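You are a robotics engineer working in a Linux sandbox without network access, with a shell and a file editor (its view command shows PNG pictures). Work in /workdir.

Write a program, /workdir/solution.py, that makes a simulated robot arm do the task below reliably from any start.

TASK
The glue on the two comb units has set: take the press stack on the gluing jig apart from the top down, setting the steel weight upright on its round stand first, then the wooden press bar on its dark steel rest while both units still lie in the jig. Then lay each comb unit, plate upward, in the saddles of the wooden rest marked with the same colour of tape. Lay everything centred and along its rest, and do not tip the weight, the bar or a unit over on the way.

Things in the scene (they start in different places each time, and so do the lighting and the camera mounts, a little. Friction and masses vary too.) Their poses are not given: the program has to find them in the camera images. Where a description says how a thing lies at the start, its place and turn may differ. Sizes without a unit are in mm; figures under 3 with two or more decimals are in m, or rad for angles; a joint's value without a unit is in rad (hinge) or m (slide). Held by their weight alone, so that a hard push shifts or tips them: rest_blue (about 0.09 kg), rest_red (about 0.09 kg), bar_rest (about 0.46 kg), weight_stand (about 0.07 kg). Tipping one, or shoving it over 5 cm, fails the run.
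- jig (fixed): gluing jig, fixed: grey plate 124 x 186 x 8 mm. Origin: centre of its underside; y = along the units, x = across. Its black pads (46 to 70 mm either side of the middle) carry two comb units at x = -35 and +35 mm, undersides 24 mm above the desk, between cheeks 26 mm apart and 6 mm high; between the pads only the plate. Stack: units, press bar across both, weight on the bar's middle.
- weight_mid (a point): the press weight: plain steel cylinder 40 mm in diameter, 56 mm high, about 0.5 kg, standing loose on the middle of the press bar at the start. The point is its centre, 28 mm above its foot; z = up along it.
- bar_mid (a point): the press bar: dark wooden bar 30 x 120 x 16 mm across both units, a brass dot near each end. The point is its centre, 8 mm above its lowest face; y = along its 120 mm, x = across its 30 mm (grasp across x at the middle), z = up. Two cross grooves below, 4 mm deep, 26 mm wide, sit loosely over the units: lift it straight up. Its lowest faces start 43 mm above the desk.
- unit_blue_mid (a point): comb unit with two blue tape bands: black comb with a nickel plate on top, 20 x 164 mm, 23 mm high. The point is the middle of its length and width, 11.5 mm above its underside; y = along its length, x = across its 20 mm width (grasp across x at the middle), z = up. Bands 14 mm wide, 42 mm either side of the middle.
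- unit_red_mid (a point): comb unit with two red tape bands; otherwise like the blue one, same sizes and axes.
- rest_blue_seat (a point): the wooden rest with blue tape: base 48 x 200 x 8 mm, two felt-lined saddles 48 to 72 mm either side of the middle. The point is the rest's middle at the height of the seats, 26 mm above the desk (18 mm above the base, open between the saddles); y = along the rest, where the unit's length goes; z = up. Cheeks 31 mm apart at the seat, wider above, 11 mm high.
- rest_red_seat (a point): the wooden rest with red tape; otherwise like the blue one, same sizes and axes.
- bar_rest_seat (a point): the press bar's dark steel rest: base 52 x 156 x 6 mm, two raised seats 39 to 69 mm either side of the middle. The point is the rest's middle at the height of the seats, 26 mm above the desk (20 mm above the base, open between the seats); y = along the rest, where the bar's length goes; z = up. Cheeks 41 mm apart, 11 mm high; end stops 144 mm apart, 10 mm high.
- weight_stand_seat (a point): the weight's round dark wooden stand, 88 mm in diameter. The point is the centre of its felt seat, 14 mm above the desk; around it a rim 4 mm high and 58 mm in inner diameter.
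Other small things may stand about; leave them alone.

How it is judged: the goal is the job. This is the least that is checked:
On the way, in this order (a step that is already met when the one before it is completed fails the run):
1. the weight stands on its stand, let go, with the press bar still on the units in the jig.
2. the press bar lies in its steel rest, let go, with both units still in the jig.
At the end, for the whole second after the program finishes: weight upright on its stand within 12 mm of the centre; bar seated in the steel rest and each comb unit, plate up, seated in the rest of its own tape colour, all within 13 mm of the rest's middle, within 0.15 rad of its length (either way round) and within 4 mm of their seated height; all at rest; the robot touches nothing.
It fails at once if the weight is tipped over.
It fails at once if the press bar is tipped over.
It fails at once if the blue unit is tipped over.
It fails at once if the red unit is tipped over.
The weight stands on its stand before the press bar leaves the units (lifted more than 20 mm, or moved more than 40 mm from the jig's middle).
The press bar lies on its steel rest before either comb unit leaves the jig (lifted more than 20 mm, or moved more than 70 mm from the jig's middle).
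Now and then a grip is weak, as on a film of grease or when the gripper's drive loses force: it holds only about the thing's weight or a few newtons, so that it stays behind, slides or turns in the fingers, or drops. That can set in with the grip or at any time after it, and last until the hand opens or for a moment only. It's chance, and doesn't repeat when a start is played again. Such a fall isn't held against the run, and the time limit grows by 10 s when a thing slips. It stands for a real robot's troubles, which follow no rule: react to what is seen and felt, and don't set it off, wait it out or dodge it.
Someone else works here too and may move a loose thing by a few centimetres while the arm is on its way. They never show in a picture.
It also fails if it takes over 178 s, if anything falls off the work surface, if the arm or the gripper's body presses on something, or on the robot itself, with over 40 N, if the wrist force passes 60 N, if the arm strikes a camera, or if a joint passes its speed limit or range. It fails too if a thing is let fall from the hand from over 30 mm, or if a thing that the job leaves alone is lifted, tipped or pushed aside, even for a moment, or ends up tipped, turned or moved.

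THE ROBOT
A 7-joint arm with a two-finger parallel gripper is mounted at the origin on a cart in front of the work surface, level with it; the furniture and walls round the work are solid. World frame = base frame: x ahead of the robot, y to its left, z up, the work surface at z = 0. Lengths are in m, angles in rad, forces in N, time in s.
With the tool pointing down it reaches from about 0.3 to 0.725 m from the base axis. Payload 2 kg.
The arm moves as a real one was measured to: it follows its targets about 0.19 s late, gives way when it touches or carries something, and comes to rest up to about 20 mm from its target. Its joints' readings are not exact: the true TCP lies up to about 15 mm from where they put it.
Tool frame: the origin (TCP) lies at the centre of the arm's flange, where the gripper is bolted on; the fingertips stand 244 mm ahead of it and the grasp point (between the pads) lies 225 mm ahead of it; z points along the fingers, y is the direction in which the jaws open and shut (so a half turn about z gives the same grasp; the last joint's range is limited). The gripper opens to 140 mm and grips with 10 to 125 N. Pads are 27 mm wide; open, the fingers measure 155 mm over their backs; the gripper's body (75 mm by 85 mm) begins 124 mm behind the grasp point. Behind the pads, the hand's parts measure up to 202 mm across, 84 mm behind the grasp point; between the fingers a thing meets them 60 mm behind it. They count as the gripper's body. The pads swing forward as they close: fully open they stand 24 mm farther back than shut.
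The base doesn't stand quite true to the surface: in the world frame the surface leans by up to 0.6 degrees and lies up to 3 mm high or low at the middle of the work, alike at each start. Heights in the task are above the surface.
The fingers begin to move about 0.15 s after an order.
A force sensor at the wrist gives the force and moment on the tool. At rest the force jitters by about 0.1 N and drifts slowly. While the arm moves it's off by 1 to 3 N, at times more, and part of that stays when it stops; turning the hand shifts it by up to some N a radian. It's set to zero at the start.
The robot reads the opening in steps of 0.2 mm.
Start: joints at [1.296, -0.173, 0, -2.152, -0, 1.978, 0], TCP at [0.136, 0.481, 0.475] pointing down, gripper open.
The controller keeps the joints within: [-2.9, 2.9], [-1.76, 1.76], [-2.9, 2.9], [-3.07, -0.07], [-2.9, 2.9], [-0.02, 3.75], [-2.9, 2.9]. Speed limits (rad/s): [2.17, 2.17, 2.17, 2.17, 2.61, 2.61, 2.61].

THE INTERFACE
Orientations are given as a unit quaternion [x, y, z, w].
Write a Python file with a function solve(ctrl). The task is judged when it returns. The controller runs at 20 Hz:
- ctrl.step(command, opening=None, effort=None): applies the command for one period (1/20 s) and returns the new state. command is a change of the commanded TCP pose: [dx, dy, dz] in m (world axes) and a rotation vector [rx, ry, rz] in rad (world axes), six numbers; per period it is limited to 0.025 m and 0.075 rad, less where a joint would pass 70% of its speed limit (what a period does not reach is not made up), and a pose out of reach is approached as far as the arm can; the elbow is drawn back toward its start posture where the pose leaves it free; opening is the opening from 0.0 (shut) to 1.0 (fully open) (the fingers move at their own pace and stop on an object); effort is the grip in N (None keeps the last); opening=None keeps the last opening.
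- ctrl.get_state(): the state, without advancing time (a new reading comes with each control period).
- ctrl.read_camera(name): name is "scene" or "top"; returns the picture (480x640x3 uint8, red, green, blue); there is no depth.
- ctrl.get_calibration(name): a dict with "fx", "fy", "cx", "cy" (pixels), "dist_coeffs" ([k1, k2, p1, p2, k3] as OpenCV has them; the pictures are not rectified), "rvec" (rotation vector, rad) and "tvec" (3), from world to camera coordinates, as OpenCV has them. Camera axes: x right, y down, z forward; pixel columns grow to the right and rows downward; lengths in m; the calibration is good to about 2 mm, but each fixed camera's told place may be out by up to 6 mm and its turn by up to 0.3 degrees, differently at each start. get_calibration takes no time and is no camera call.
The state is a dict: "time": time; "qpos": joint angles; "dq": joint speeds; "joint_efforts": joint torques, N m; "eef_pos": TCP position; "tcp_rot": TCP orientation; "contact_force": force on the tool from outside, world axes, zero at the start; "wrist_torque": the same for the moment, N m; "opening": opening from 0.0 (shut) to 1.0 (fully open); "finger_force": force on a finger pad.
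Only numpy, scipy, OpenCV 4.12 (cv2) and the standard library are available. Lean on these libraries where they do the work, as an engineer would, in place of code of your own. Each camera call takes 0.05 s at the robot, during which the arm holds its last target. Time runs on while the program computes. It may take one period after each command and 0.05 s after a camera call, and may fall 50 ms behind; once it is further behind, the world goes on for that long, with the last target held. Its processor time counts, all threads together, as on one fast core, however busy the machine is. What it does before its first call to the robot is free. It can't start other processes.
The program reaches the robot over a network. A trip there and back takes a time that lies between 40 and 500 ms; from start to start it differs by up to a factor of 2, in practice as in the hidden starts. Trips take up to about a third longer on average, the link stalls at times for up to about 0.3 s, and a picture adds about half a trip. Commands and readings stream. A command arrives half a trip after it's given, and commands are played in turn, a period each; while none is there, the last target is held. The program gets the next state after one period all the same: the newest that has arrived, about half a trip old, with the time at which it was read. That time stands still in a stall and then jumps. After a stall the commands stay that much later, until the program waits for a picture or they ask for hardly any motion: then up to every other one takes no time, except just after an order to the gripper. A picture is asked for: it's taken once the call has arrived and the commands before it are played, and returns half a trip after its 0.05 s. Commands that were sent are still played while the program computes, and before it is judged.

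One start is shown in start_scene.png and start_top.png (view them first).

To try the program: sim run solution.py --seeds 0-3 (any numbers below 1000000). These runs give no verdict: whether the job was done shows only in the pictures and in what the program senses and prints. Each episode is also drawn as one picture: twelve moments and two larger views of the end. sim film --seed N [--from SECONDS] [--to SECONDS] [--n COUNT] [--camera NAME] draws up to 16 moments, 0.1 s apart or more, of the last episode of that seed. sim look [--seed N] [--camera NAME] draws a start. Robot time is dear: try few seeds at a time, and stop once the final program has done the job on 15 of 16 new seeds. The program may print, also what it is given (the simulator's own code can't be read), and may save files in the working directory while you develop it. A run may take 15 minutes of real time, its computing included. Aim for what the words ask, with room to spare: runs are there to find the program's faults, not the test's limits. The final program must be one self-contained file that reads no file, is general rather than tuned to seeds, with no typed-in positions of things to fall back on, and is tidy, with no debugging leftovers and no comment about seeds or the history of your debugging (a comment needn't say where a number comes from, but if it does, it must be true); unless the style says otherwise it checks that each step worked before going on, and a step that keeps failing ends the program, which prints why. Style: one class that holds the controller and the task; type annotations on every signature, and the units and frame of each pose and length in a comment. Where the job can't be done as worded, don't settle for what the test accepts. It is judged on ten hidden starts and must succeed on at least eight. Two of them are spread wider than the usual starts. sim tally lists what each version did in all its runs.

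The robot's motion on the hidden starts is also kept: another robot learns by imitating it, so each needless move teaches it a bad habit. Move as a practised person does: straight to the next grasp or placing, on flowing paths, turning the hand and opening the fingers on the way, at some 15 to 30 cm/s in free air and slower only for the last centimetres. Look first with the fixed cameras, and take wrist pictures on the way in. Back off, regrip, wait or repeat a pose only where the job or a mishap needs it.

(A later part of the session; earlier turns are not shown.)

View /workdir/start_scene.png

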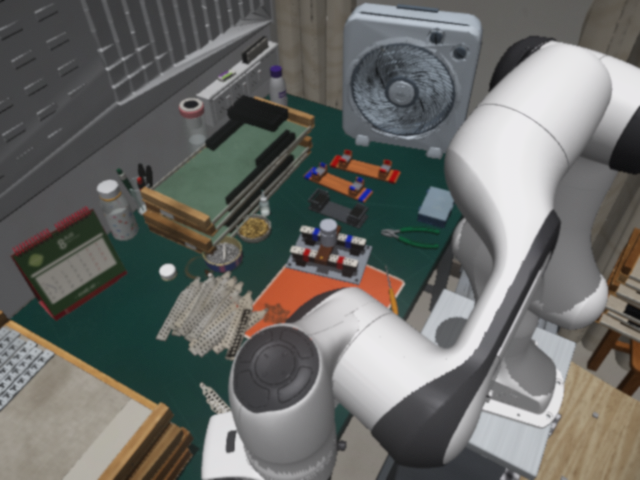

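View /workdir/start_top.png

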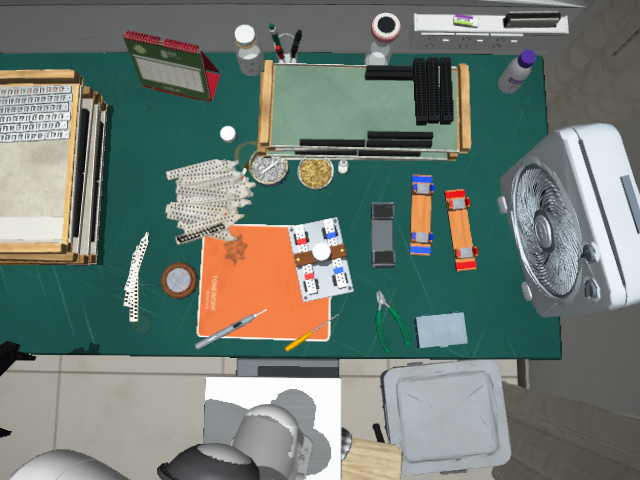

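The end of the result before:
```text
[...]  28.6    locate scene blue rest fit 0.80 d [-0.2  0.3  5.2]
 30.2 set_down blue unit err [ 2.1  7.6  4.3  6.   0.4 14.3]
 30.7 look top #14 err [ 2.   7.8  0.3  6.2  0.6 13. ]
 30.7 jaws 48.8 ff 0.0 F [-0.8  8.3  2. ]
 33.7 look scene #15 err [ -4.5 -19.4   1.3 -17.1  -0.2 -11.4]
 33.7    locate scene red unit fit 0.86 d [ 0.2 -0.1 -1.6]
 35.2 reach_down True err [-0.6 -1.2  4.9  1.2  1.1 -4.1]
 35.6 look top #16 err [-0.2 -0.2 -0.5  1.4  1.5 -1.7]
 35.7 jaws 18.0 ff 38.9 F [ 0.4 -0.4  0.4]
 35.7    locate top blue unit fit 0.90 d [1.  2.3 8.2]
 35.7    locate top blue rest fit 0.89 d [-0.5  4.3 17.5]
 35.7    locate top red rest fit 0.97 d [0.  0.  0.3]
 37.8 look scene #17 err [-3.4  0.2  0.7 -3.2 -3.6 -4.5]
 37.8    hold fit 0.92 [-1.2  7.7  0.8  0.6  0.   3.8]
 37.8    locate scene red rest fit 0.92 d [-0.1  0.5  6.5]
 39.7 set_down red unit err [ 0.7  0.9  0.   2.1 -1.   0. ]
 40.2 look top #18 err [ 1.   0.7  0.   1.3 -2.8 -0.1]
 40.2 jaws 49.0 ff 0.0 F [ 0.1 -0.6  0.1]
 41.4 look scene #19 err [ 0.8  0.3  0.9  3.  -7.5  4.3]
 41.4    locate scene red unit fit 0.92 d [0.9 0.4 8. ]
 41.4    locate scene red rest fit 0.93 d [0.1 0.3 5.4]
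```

```bash
cd /workdir && export OMP_NUM_THREADS=1 && cat > w.py <<'E'
import pickle,sys,numpy as np,solution as S
np.set_printoptions(precision=3,suppress=True,linewidth=200)
L=pickle.load(open('logs/%s.pkl'%sys.argv[1],'rb'))
for s in L['steps']:
    st=s[0]
    if float(sys.argv[2])<=st['time']<=float(sys.argv[3]):
        print('%.2f'%st['time'],s[2][:3,3],'yaw %.2f'%S.yaw_of(s[2]),'q7 %.2f'%st['qpos'][6],st['contact_force'].round(1),st['wrist_torque'].round(2),'%.1f %.1f'%(st['opening']*140,st['finger_force']))
E
python3 w.py 17213 28.5 31.6 | awk 'NR%2==0'; python3 w.py 17213 6.9 8.3
python3 - <<'E'
import pickle,cv2,numpy as np
L=pickle.load(open('logs/17213.pkl','rb'))
a=L['views'][0]['picture'];b=L['views'][14]['picture'];c=L['views'][1]['picture'];d=L['views'][13]['picture']
g=lambda p:(255*(p/255)**.7).astype(np.uint8)[...,::-1]
cv2.imwrite('z.png',np.vstack([np.hstack([g(a),g(b)]),np.hstack([cv2.resize(g(x)[20:220,300:567],(640,480),interpolation=cv2.INTER_CUBIC) for x in (c,d)])]))
E
```

View /workdir/z.png

```text
28.79 [ 0.529 -0.477  0.076] yaw 1.52 q7 -0.72 [ 0.5 -0.7 -0.9] [0.02 0.12 0.02] 17.8 41.2
28.89 [ 0.529 -0.477  0.077] yaw 1.52 q7 -0.72 [ 0.3 -0.7 -0.4] [0.02 0.14 0.02] 17.8 41.2
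28.99 [ 0.53  -0.477  0.077] yaw 1.52 q7 -0.72 [ 0.4 -0.8 -0.5] [-0.    0.14  0.02] 17.8 41.2
29.09 [ 0.53  -0.477  0.077] yaw 1.52 q7 -0.72 [ 0.3 -0.6 -0.6] [0.02 0.16 0.02] 17.8 41.2
29.18 [ 0.53  -0.477  0.077] yaw 1.52 q7 -0.72 [ 0.2 -1.  -0.4] [0.01 0.14 0.03] 17.8 41.2
29.29 [ 0.529 -0.476  0.075] yaw 1.52 q7 -0.72 [-0.1 -1.2 -0.1] [0.03 0.15 0.01] 17.8 41.2
29.38 [ 0.53  -0.476  0.072] yaw 1.52 q7 -0.72 [ 0.2 -0.5 -0.1] [0.02 0.15 0.01] 17.8 41.2
29.49 [ 0.531 -0.476  0.068] yaw 1.52 q7 -0.72 [1.1 0.9 2.3] [-0.1   0.01  0.13] 17.8 41.2
29.57 [ 0.533 -0.476  0.066] yaw 1.52 q7 -0.72 [0.9 0.9 2.5] [-0.03 -0.03  0.13] 17.8 41.2
29.66 [ 0.535 -0.476  0.064] yaw 1.52 q7 -0.72 [1.7 1.9 3.2] [-0.06 -0.07  0.17] 17.8 41.2
29.79 [ 0.537 -0.474  0.06 ] yaw 1.53 q7 -0.72 [1.6 1.1 2.1] [ 0.05 -0.05  0.13] 17.8 41.2
29.90 [ 0.537 -0.472  0.054] yaw 1.53 q7 -0.72 [-0.4  5.2  3.2] [0.38 0.11 0.19] 17.8 41.5
29.98 [ 0.536 -0.472  0.051] yaw 1.53 q7 -0.72 [0.7 5.  2.4] [0.29 0.11 0.22] 17.8 41.2
30.09 [ 0.534 -0.471  0.046] yaw 1.53 q7 -0.72 [-0.8  5.6  1.3] [0.34 0.13 0.2 ] 17.8 41.2
30.19 [ 0.532 -0.47   0.044] yaw 1.53 q7 -0.72 [-2.4  9.4  5.3] [0.77 0.53 0.21] 17.8 41.5
30.28 [ 0.532 -0.47   0.043] yaw 1.53 q7 -0.71 [-1.8  9.   7.4] [0.83 0.42 0.22] 17.8 41.7
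30.73 [ 0.533 -0.47   0.044] yaw 1.53 q7 -0.71 [-0.9  8.2  2. ] [0.62 0.16 0.25] 49.9 0.0
30.82 [ 0.533 -0.47   0.044] yaw 1.53 q7 -0.71 [-0.8  8.3  1.9] [0.62 0.17 0.25] 49.9 0.0
30.90 [ 0.533 -0.47   0.044] yaw 1.53 q7 -0.71 [-0.9  8.2  2. ] [0.61 0.16 0.25] 49.9 0.0
31.02 [ 0.532 -0.47   0.044] yaw 1.53 q7 -0.71 [-0.4  9.   0.8] [0.78 0.17 0.31] 49.9 0.0
31.12 [ 0.531 -0.469  0.045] yaw 1.53 q7 -0.71 [-0.1  9.4 -1.7] [1.02 0.23 0.34] 49.9 0.0
31.18 [ 0.53  -0.468  0.046] yaw 1.53 q7 -0.71 [-1.1 10.3 -2.9] [1.13 0.31 0.3 ] 49.9 0.0
31.32 [ 0.527 -0.467  0.054] yaw 1.53 q7 -0.71 [-2.1 11.3 -3.2] [1.19 0.36 0.26] 49.9 0.0
31.43 [ 0.528 -0.469  0.064] yaw 1.53 q7 -0.71 [ 0.2  5.8 -0.8] [0.64 0.14 0.19] 49.9 0.0
31.52 [ 0.528 -0.477  0.076] yaw 1.52 q7 -0.70 [ 0.6 -1.4  0.2] [-0.13 -0.    0.01] 49.9 0.0
6.95 [ 0.479 -0.051  0.113] yaw 3.12 q7 -1.62 [ 0.   0.3 -0. ] [-0.08  0.03  0.  ] 80.0 0.0
6.99 [ 0.479 -0.051  0.11 ] yaw 3.12 q7 -1.62 [ 0.1  0.6 -0.3] [-0.08  0.02  0.01] 80.0 0.0
7.03 [ 0.479 -0.051  0.108] yaw 3.12 q7 -1.62 [ 0.4  0.3 -0.2] [-0.07  0.02  0.  ] 80.0 0.0
7.09 [ 0.479 -0.051  0.106] yaw 3.12 q7 -1.63 [ 0.2  0.  -0.2] [-0.07  0.03  0.03] 80.0 0.0
7.14 [ 0.479 -0.051  0.104] yaw 3.12 q7 -1.63 [ 0.9  0.5 -0.4] [-0.08  0.04  0.02] 80.0 0.0
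7.18 [ 0.479 -0.051  0.102] yaw 3.12 q7 -1.63 [0.5 0.5 0.1] [-0.07  0.04  0.01] 80.0 0.0
7.24 [ 0.479 -0.051  0.1  ] yaw 3.12 q7 -1.63 [ 0.4  0.6 -0.3] [-0.07  0.02  0.  ] 80.0 0.0
7.29 [ 0.479 -0.051  0.099] yaw 3.12 q7 -1.63 [ 0.9 -0.  -0.6] [-0.06  0.02  0.01] 80.0 0.0
7.67 [ 0.479 -0.051  0.098] yaw 3.12 q7 -1.63 [-0.6  1.5 24.1] [ 0.45  1.25 -0.24] 37.4 33.4
7.72 [ 0.479 -0.051  0.098] yaw 3.12 q7 -1.63 [-0.5  0.7  6. ] [0.15 0.28 0.03] 37.2 40.8
7.76 [ 0.479 -0.051  0.098] yaw 3.12 q7 -1.63 [-0.4  0.3  4.3] [-0.01  0.48  0.01] 37.2 40.4
7.81 [ 0.479 -0.051  0.098] yaw 3.12 q7 -1.63 [-0.4  0.5  2.6] [-0.05  0.4   0.01] 37.2 40.3
7.86 [ 0.479 -0.051  0.098] yaw 3.12 q7 -1.63 [-0.1  0.3  3.1] [-0.05  0.41  0.01] 37.2 40.3
7.91 [ 0.479 -0.051  0.098] yaw 3.12 q7 -1.63 [-0.3  0.5  2.5] [-0.06  0.37  0.  ] 37.2 40.3
7.94 [ 0.479 -0.051  0.098] yaw 3.12 q7 -1.63 [0.  0.4 2. ] [-0.08  0.34  0.  ] 37.2 40.3
8.02 [ 0.479 -0.051  0.099] yaw 3.12 q7 -1.63 [ 0.5  0.4 -3.7] [-0.07  0.04  0.01] 37.2 39.8
8.07 [ 0.479 -0.051  0.099] yaw 3.12 q7 -1.63 [ 0.1 -0.  -4.4] [-0.1   0.08  0.01] 37.2 39.8
8.12 [ 0.48  -0.051  0.1  ] yaw 3.12 q7 -1.63 [ 0.1  0.4 -5.2] [-0.1  -0.01 -0.  ] 37.2 39.8
8.16 [ 0.48  -0.051  0.101] yaw 3.12 q7 -1.63 [ 0.3  0.8 -5.3] [-0.09  0.02 -0.  ] 37.2 39.7
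8.22 [ 0.48  -0.05   0.104] yaw 3.12 q7 -1.63 [ 0.4  0.4 -5.2] [-0.09  0.05 -0.01] 37.2 39.7
8.26 [ 0.48  -0.05   0.108] yaw 3.12 q7 -1.63 [ 0.5  0.4 -5. ] [-0.07  0.03  0.01] 37.2 39.8
8.28 [ 0.48  -0.049  0.11 ] yaw 3.12 q7 -1.63 [ 0.6  0.3 -5.1] [-0.07  0.01 -0.01] 37.2 39.8
```

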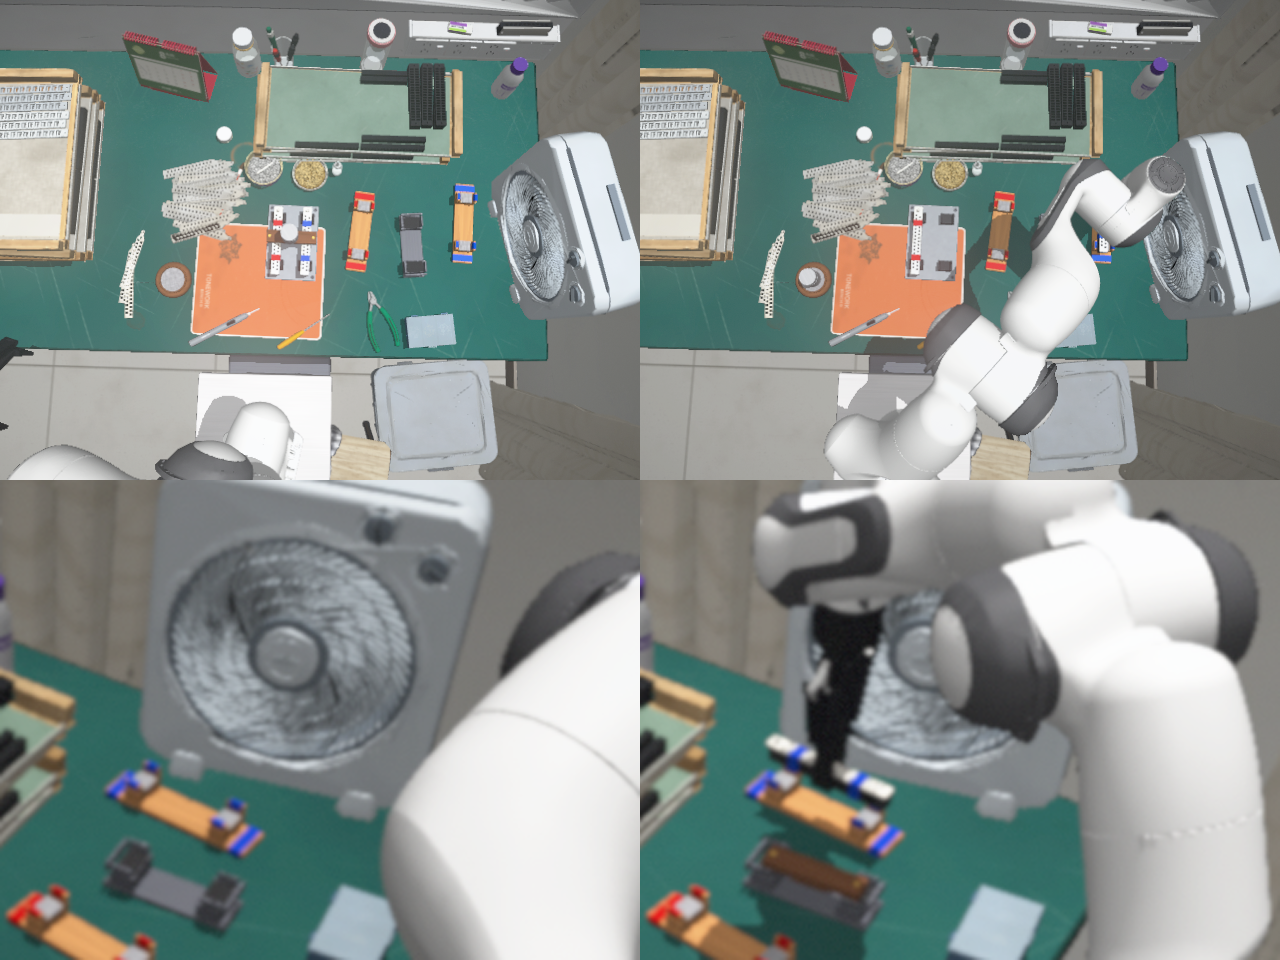

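```bash
cd /workdir && export OMP_NUM_THREADS=1 && python3 - <<'E'
import pickle,glob,numpy as np,solution as S
np.set_printoptions(precision=3,suppress=True,linewidth=200)
for f in sorted(glob.glob('logs/*.pkl')+glob.glob('old2/*.pkl')):
    try:
        L=pickle.load(open(f,'rb'));T=L['views'][2]['things']
    except Exception as e: print(f,e);continue
    F=np.array([s[0]['contact_force'] for s in L['steps']]);H=np.array([s[2][:3,3] for s in L['steps']])
    m=H[:,1]<H[:,1].min()+0.02
    print(f,' | '.join('%s %.3f %.3f %5.2f'%(n[:4]+n[-2:],*T[n][:2,3],(S.yaw_of(T[n]))%np.pi-np.pi/2) for n in('jig','stand','bar rest','blue rest','red rest') if n in T),'Fy far %.1f'%F[m,1].max())
E
python3 - <<'E'
import pickle,glob,cv2,numpy as np
ims=[pickle.load(open(f,'rb'))['views'][0]['picture'][110:350,400:640,::-1] for f in sorted(glob.glob('/workdir/logs/*.pkl'))]
cv2.imwrite('/workdir/z.png',cv2.resize(np.vstack([np.hstack(ims[:4]),np.hstack(ims[4:8])]),None,fx=1.4,fy=1.4,interpolation=cv2.INTER_CUBIC))
E
```

View /workdir/z.png

```text
logs/02147.pkl jigig 0.466 -0.029  0.07 | stannd 0.404 0.245 -1.57 | bar st 0.459 -0.347 -0.02 | bluest 0.524 -0.482  0.00 | red st 0.494 -0.255  0.00 Fy far 11.7
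logs/11718.pkl jigig 0.478 -0.085  0.01 | stannd 0.363 0.216  1.57 | bar st 0.547 -0.424 -0.03 | bluest 0.512 -0.339 -0.09 | red st 0.486 -0.254 -0.05 Fy far 0.4
logs/17213.pkl jigig 0.475 -0.055 -0.02 | stannd 0.375 0.231 -1.57 | bar st 0.474 -0.351  0.07 | bluest 0.534 -0.481 -0.05 | red st 0.508 -0.224 -0.11 Fy far 11.3
logs/23443.pkl jigig 0.440 -0.010 -0.13 | stannd 0.346 0.266  1.57 | bar st 0.505 -0.386  0.11 | bluest 0.488 -0.249  0.03 | red st 0.522 -0.484  0.01 Fy far 9.0
logs/28177.pkl jigig 0.455 -0.024 -0.09 | stannd 0.340 0.264  1.57 | bar st 0.512 -0.444 -0.03 | bluest 0.524 -0.208 -0.04 | red st 0.467 -0.333  0.10 Fy far 0.6
logs/32494.pkl jigig 0.444 -0.045 -0.20 | stannd 0.421 0.246 -1.57 | bar st 0.563 -0.319  0.10 | bluest 0.511 -0.229  0.08 | red st 0.466 -0.401 -0.06 Fy far -0.2
logs/80588.pkl jigig 0.462 -0.058  0.01 | stannd 0.382 0.231 -1.57 | bar st 0.503 -0.313  0.03 | bluest 0.480 -0.190 -0.03 | red st 0.470 -0.453 -0.10 Fy far 2.1
logs/98150.pkl jigig 0.422 -0.012  0.10 | stannd 0.402 0.262 -1.57 | bar st 0.539 -0.271 -0.02 | bluest 0.472 -0.478  0.10 | red st 0.468 -0.187 -0.06 Fy far 1.8
old2/05580.pkl jigig 0.432 -0.071  0.07 | stannd 0.404 0.229  1.57 | bar st 0.462 -0.203 -0.02 | bluest 0.439 -0.481 -0.07 | red st 0.500 -0.291 -0.03 Fy far -0.0
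old2/15114.pkl jigig 0.444 -0.094  0.15 | stannd 0.367 0.263  1.57 | bar st 0.512 -0.346 -0.03 | bluest 0.459 -0.472 -0.07 | red st 0.505 -0.254 -0.06 Fy far 0.2
old2/85656.pkl jigig 0.490 0.004  0.04 | stannd 0.361 0.227 -1.57 | bar st 0.476 -0.268 -0.07 | bluest 0.501 -0.427 -0.09 | red st 0.493 -0.186 -0.07 Fy far 1.1
old2/95797.pkl jigig 0.466 -0.003 -0.07 | stannd 0.390 0.253 -1.57 | bar st 0.545 -0.319  0.06 | bluest 0.521 -0.439 -0.00 | red st 0.529 -0.221  0.04 Fy far 0.6
```

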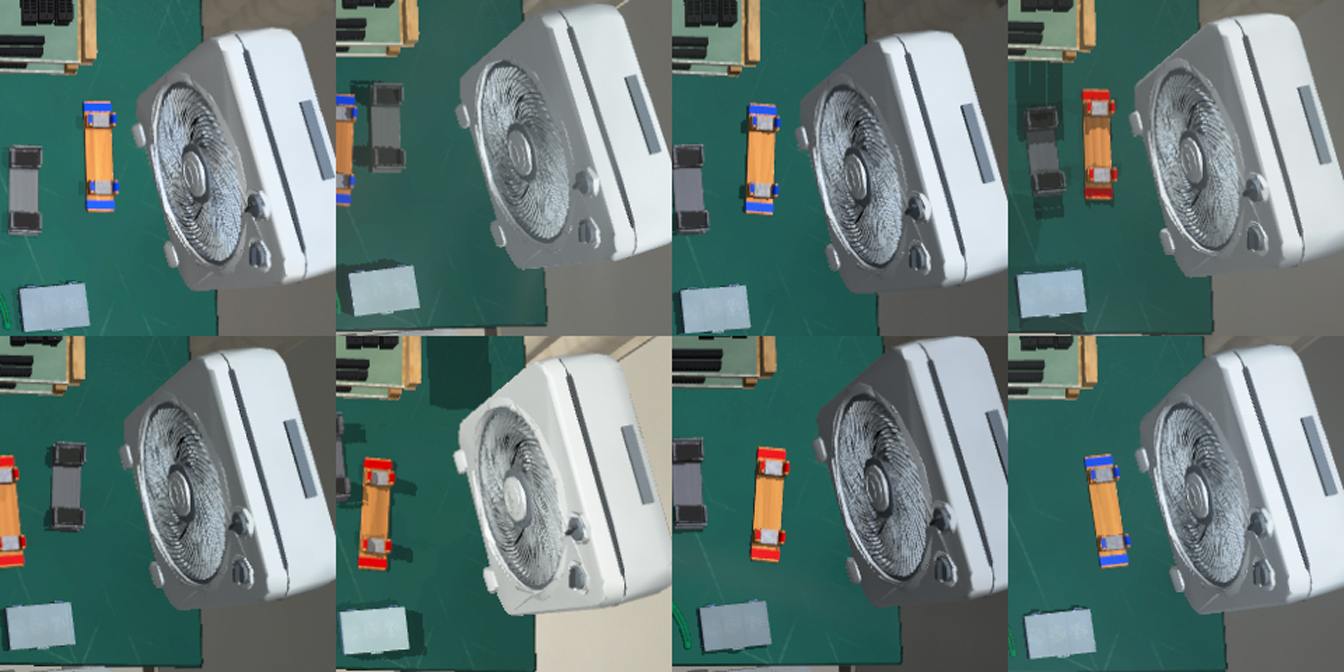

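```bash
cd /workdir && export OMP_NUM_THREADS=1 && python3 - <<'E'
import pickle,glob,numpy as np
for f in sorted(glob.glob('logs/*.pkl')+glob.glob('old2/*.pkl')+glob.glob('old/*.pkl')):
    L=pickle.load(open(f,'rb'))
    if 'steps' not in L: continue
    st=[s[0] for s in L['steps']]+[v['state'] for v in L['views']]
    st.sort(key=lambda s:s['time'])
    print(f,[(round(s['time'],2),round(float(np.linalg.norm(s['contact_force']))),round(s['opening']*140,1),round(s['finger_force'])) for s in st if np.linalg.norm(s['contact_force'])>12])
E
sim tally | tail -20; sim run --help | head -30
```

```text
logs/02147.pkl [(32.7, 13, 18.0, 39), (32.75, 12, 18.0, 39), (32.82, 13, 18.0, 39), (32.87, 13, 18.0, 39), (33.96, 12, 49.9, 0), (34.02, 12, 49.9, 0), (43.02, 14, 18.0, 41)]
logs/11718.pkl [(12.14, 13, 37.2, 41)]
logs/17213.pkl [(7.67, 24, 37.4, 33), (21.0, 16, 28.5, 41), (30.33, 12, 17.8, 42)]
logs/23443.pkl []
logs/28177.pkl []
logs/32494.pkl []
logs/80588.pkl []
logs/98150.pkl []
old/17662.pkl [(16.6, 15, 28.5, 40)]
old/83607.pkl [(16.79, 15, 28.3, 40), (16.79, 15, 28.3, 40), (16.79, 15, 28.3, 40)]
old/91855.pkl [(8.06, 18, 37.4, 31)]
old/91970.pkl [(16.38, 14, 28.5, 40), (38.41, 12, 18.0, 40)]
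old/92118.pkl [(16.97, 18, 28.5, 40), (35.46, 12, 18.0, 40), (39.88, 16, 18.0, 41)]
old/94218.pkl [(16.99, 18, 28.3, 40), (26.57, 15, 18.0, 40)]
old2/05580.pkl [(30.32, 20, 41.7, 33)]
old2/15114.pkl [(7.57, 26, 37.4, 32)]
old2/85656.pkl []
old2/95797.pkl [(30.82, 17, 80.0, 9), (30.93, 13, 80.0, 7), (30.98, 12, 80.0, 6), (31.03, 13, 80.0, 6), (31.08, 13, 80.0, 7), (31.13, 14, 80.0, 7), (31.18, 14, 80.0, 7), (31.23, 14, 80.0, 7), (31.28, 14, 80.0, 7)]
version 1, grab.py: 14 runs, on seeds 0-13; peak wrist force 0 N, highest fall 0 mm, largest shift of a thing to be left alone 0 mm
version 2, ex1.py: 2 runs, on seeds 0-1; peak wrist force 13 N, highest fall 13 mm, largest shift of a thing to be left alone 0 mm
version 3, dev.py: 1 runs, on seeds 0; peak wrist force 6 N, highest fall 0 mm, largest shift of a thing to be left alone 0 mm
version 4, dev.py: 1 runs, on seeds 0; peak wrist force 7 N, highest fall 0 mm, largest shift of a thing to be left alone 0 mm
version 5, dev.py: 2 runs, on seeds 0-1; peak wrist force 9 N, highest fall 0 mm, largest shift of a thing to be left alone 0 mm
version 6, dev.py: 6 runs, on seeds 1-6; peak wrist force 9 N, highest fall 1 mm, largest shift of a thing to be left alone 0 mm
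version 7, dev.py: 4 runs, on seeds 7-10; peak wrist force 15 N, highest fall 76 mm, largest shift of a thing to be left alone 0 mm
version 8, dev.py: 8 runs, on seeds 20-27; peak wrist force 14 N, highest fall 0 mm, largest shift of a thing to be left alone 0 mm
The program as it stands hasn't run.
usage: sim run [-h] [--seeds SEEDS] [--film] program

positional arguments:
  program

options:
  -h, --help     show this help message and exit
  --seeds SEEDS
  --film
```

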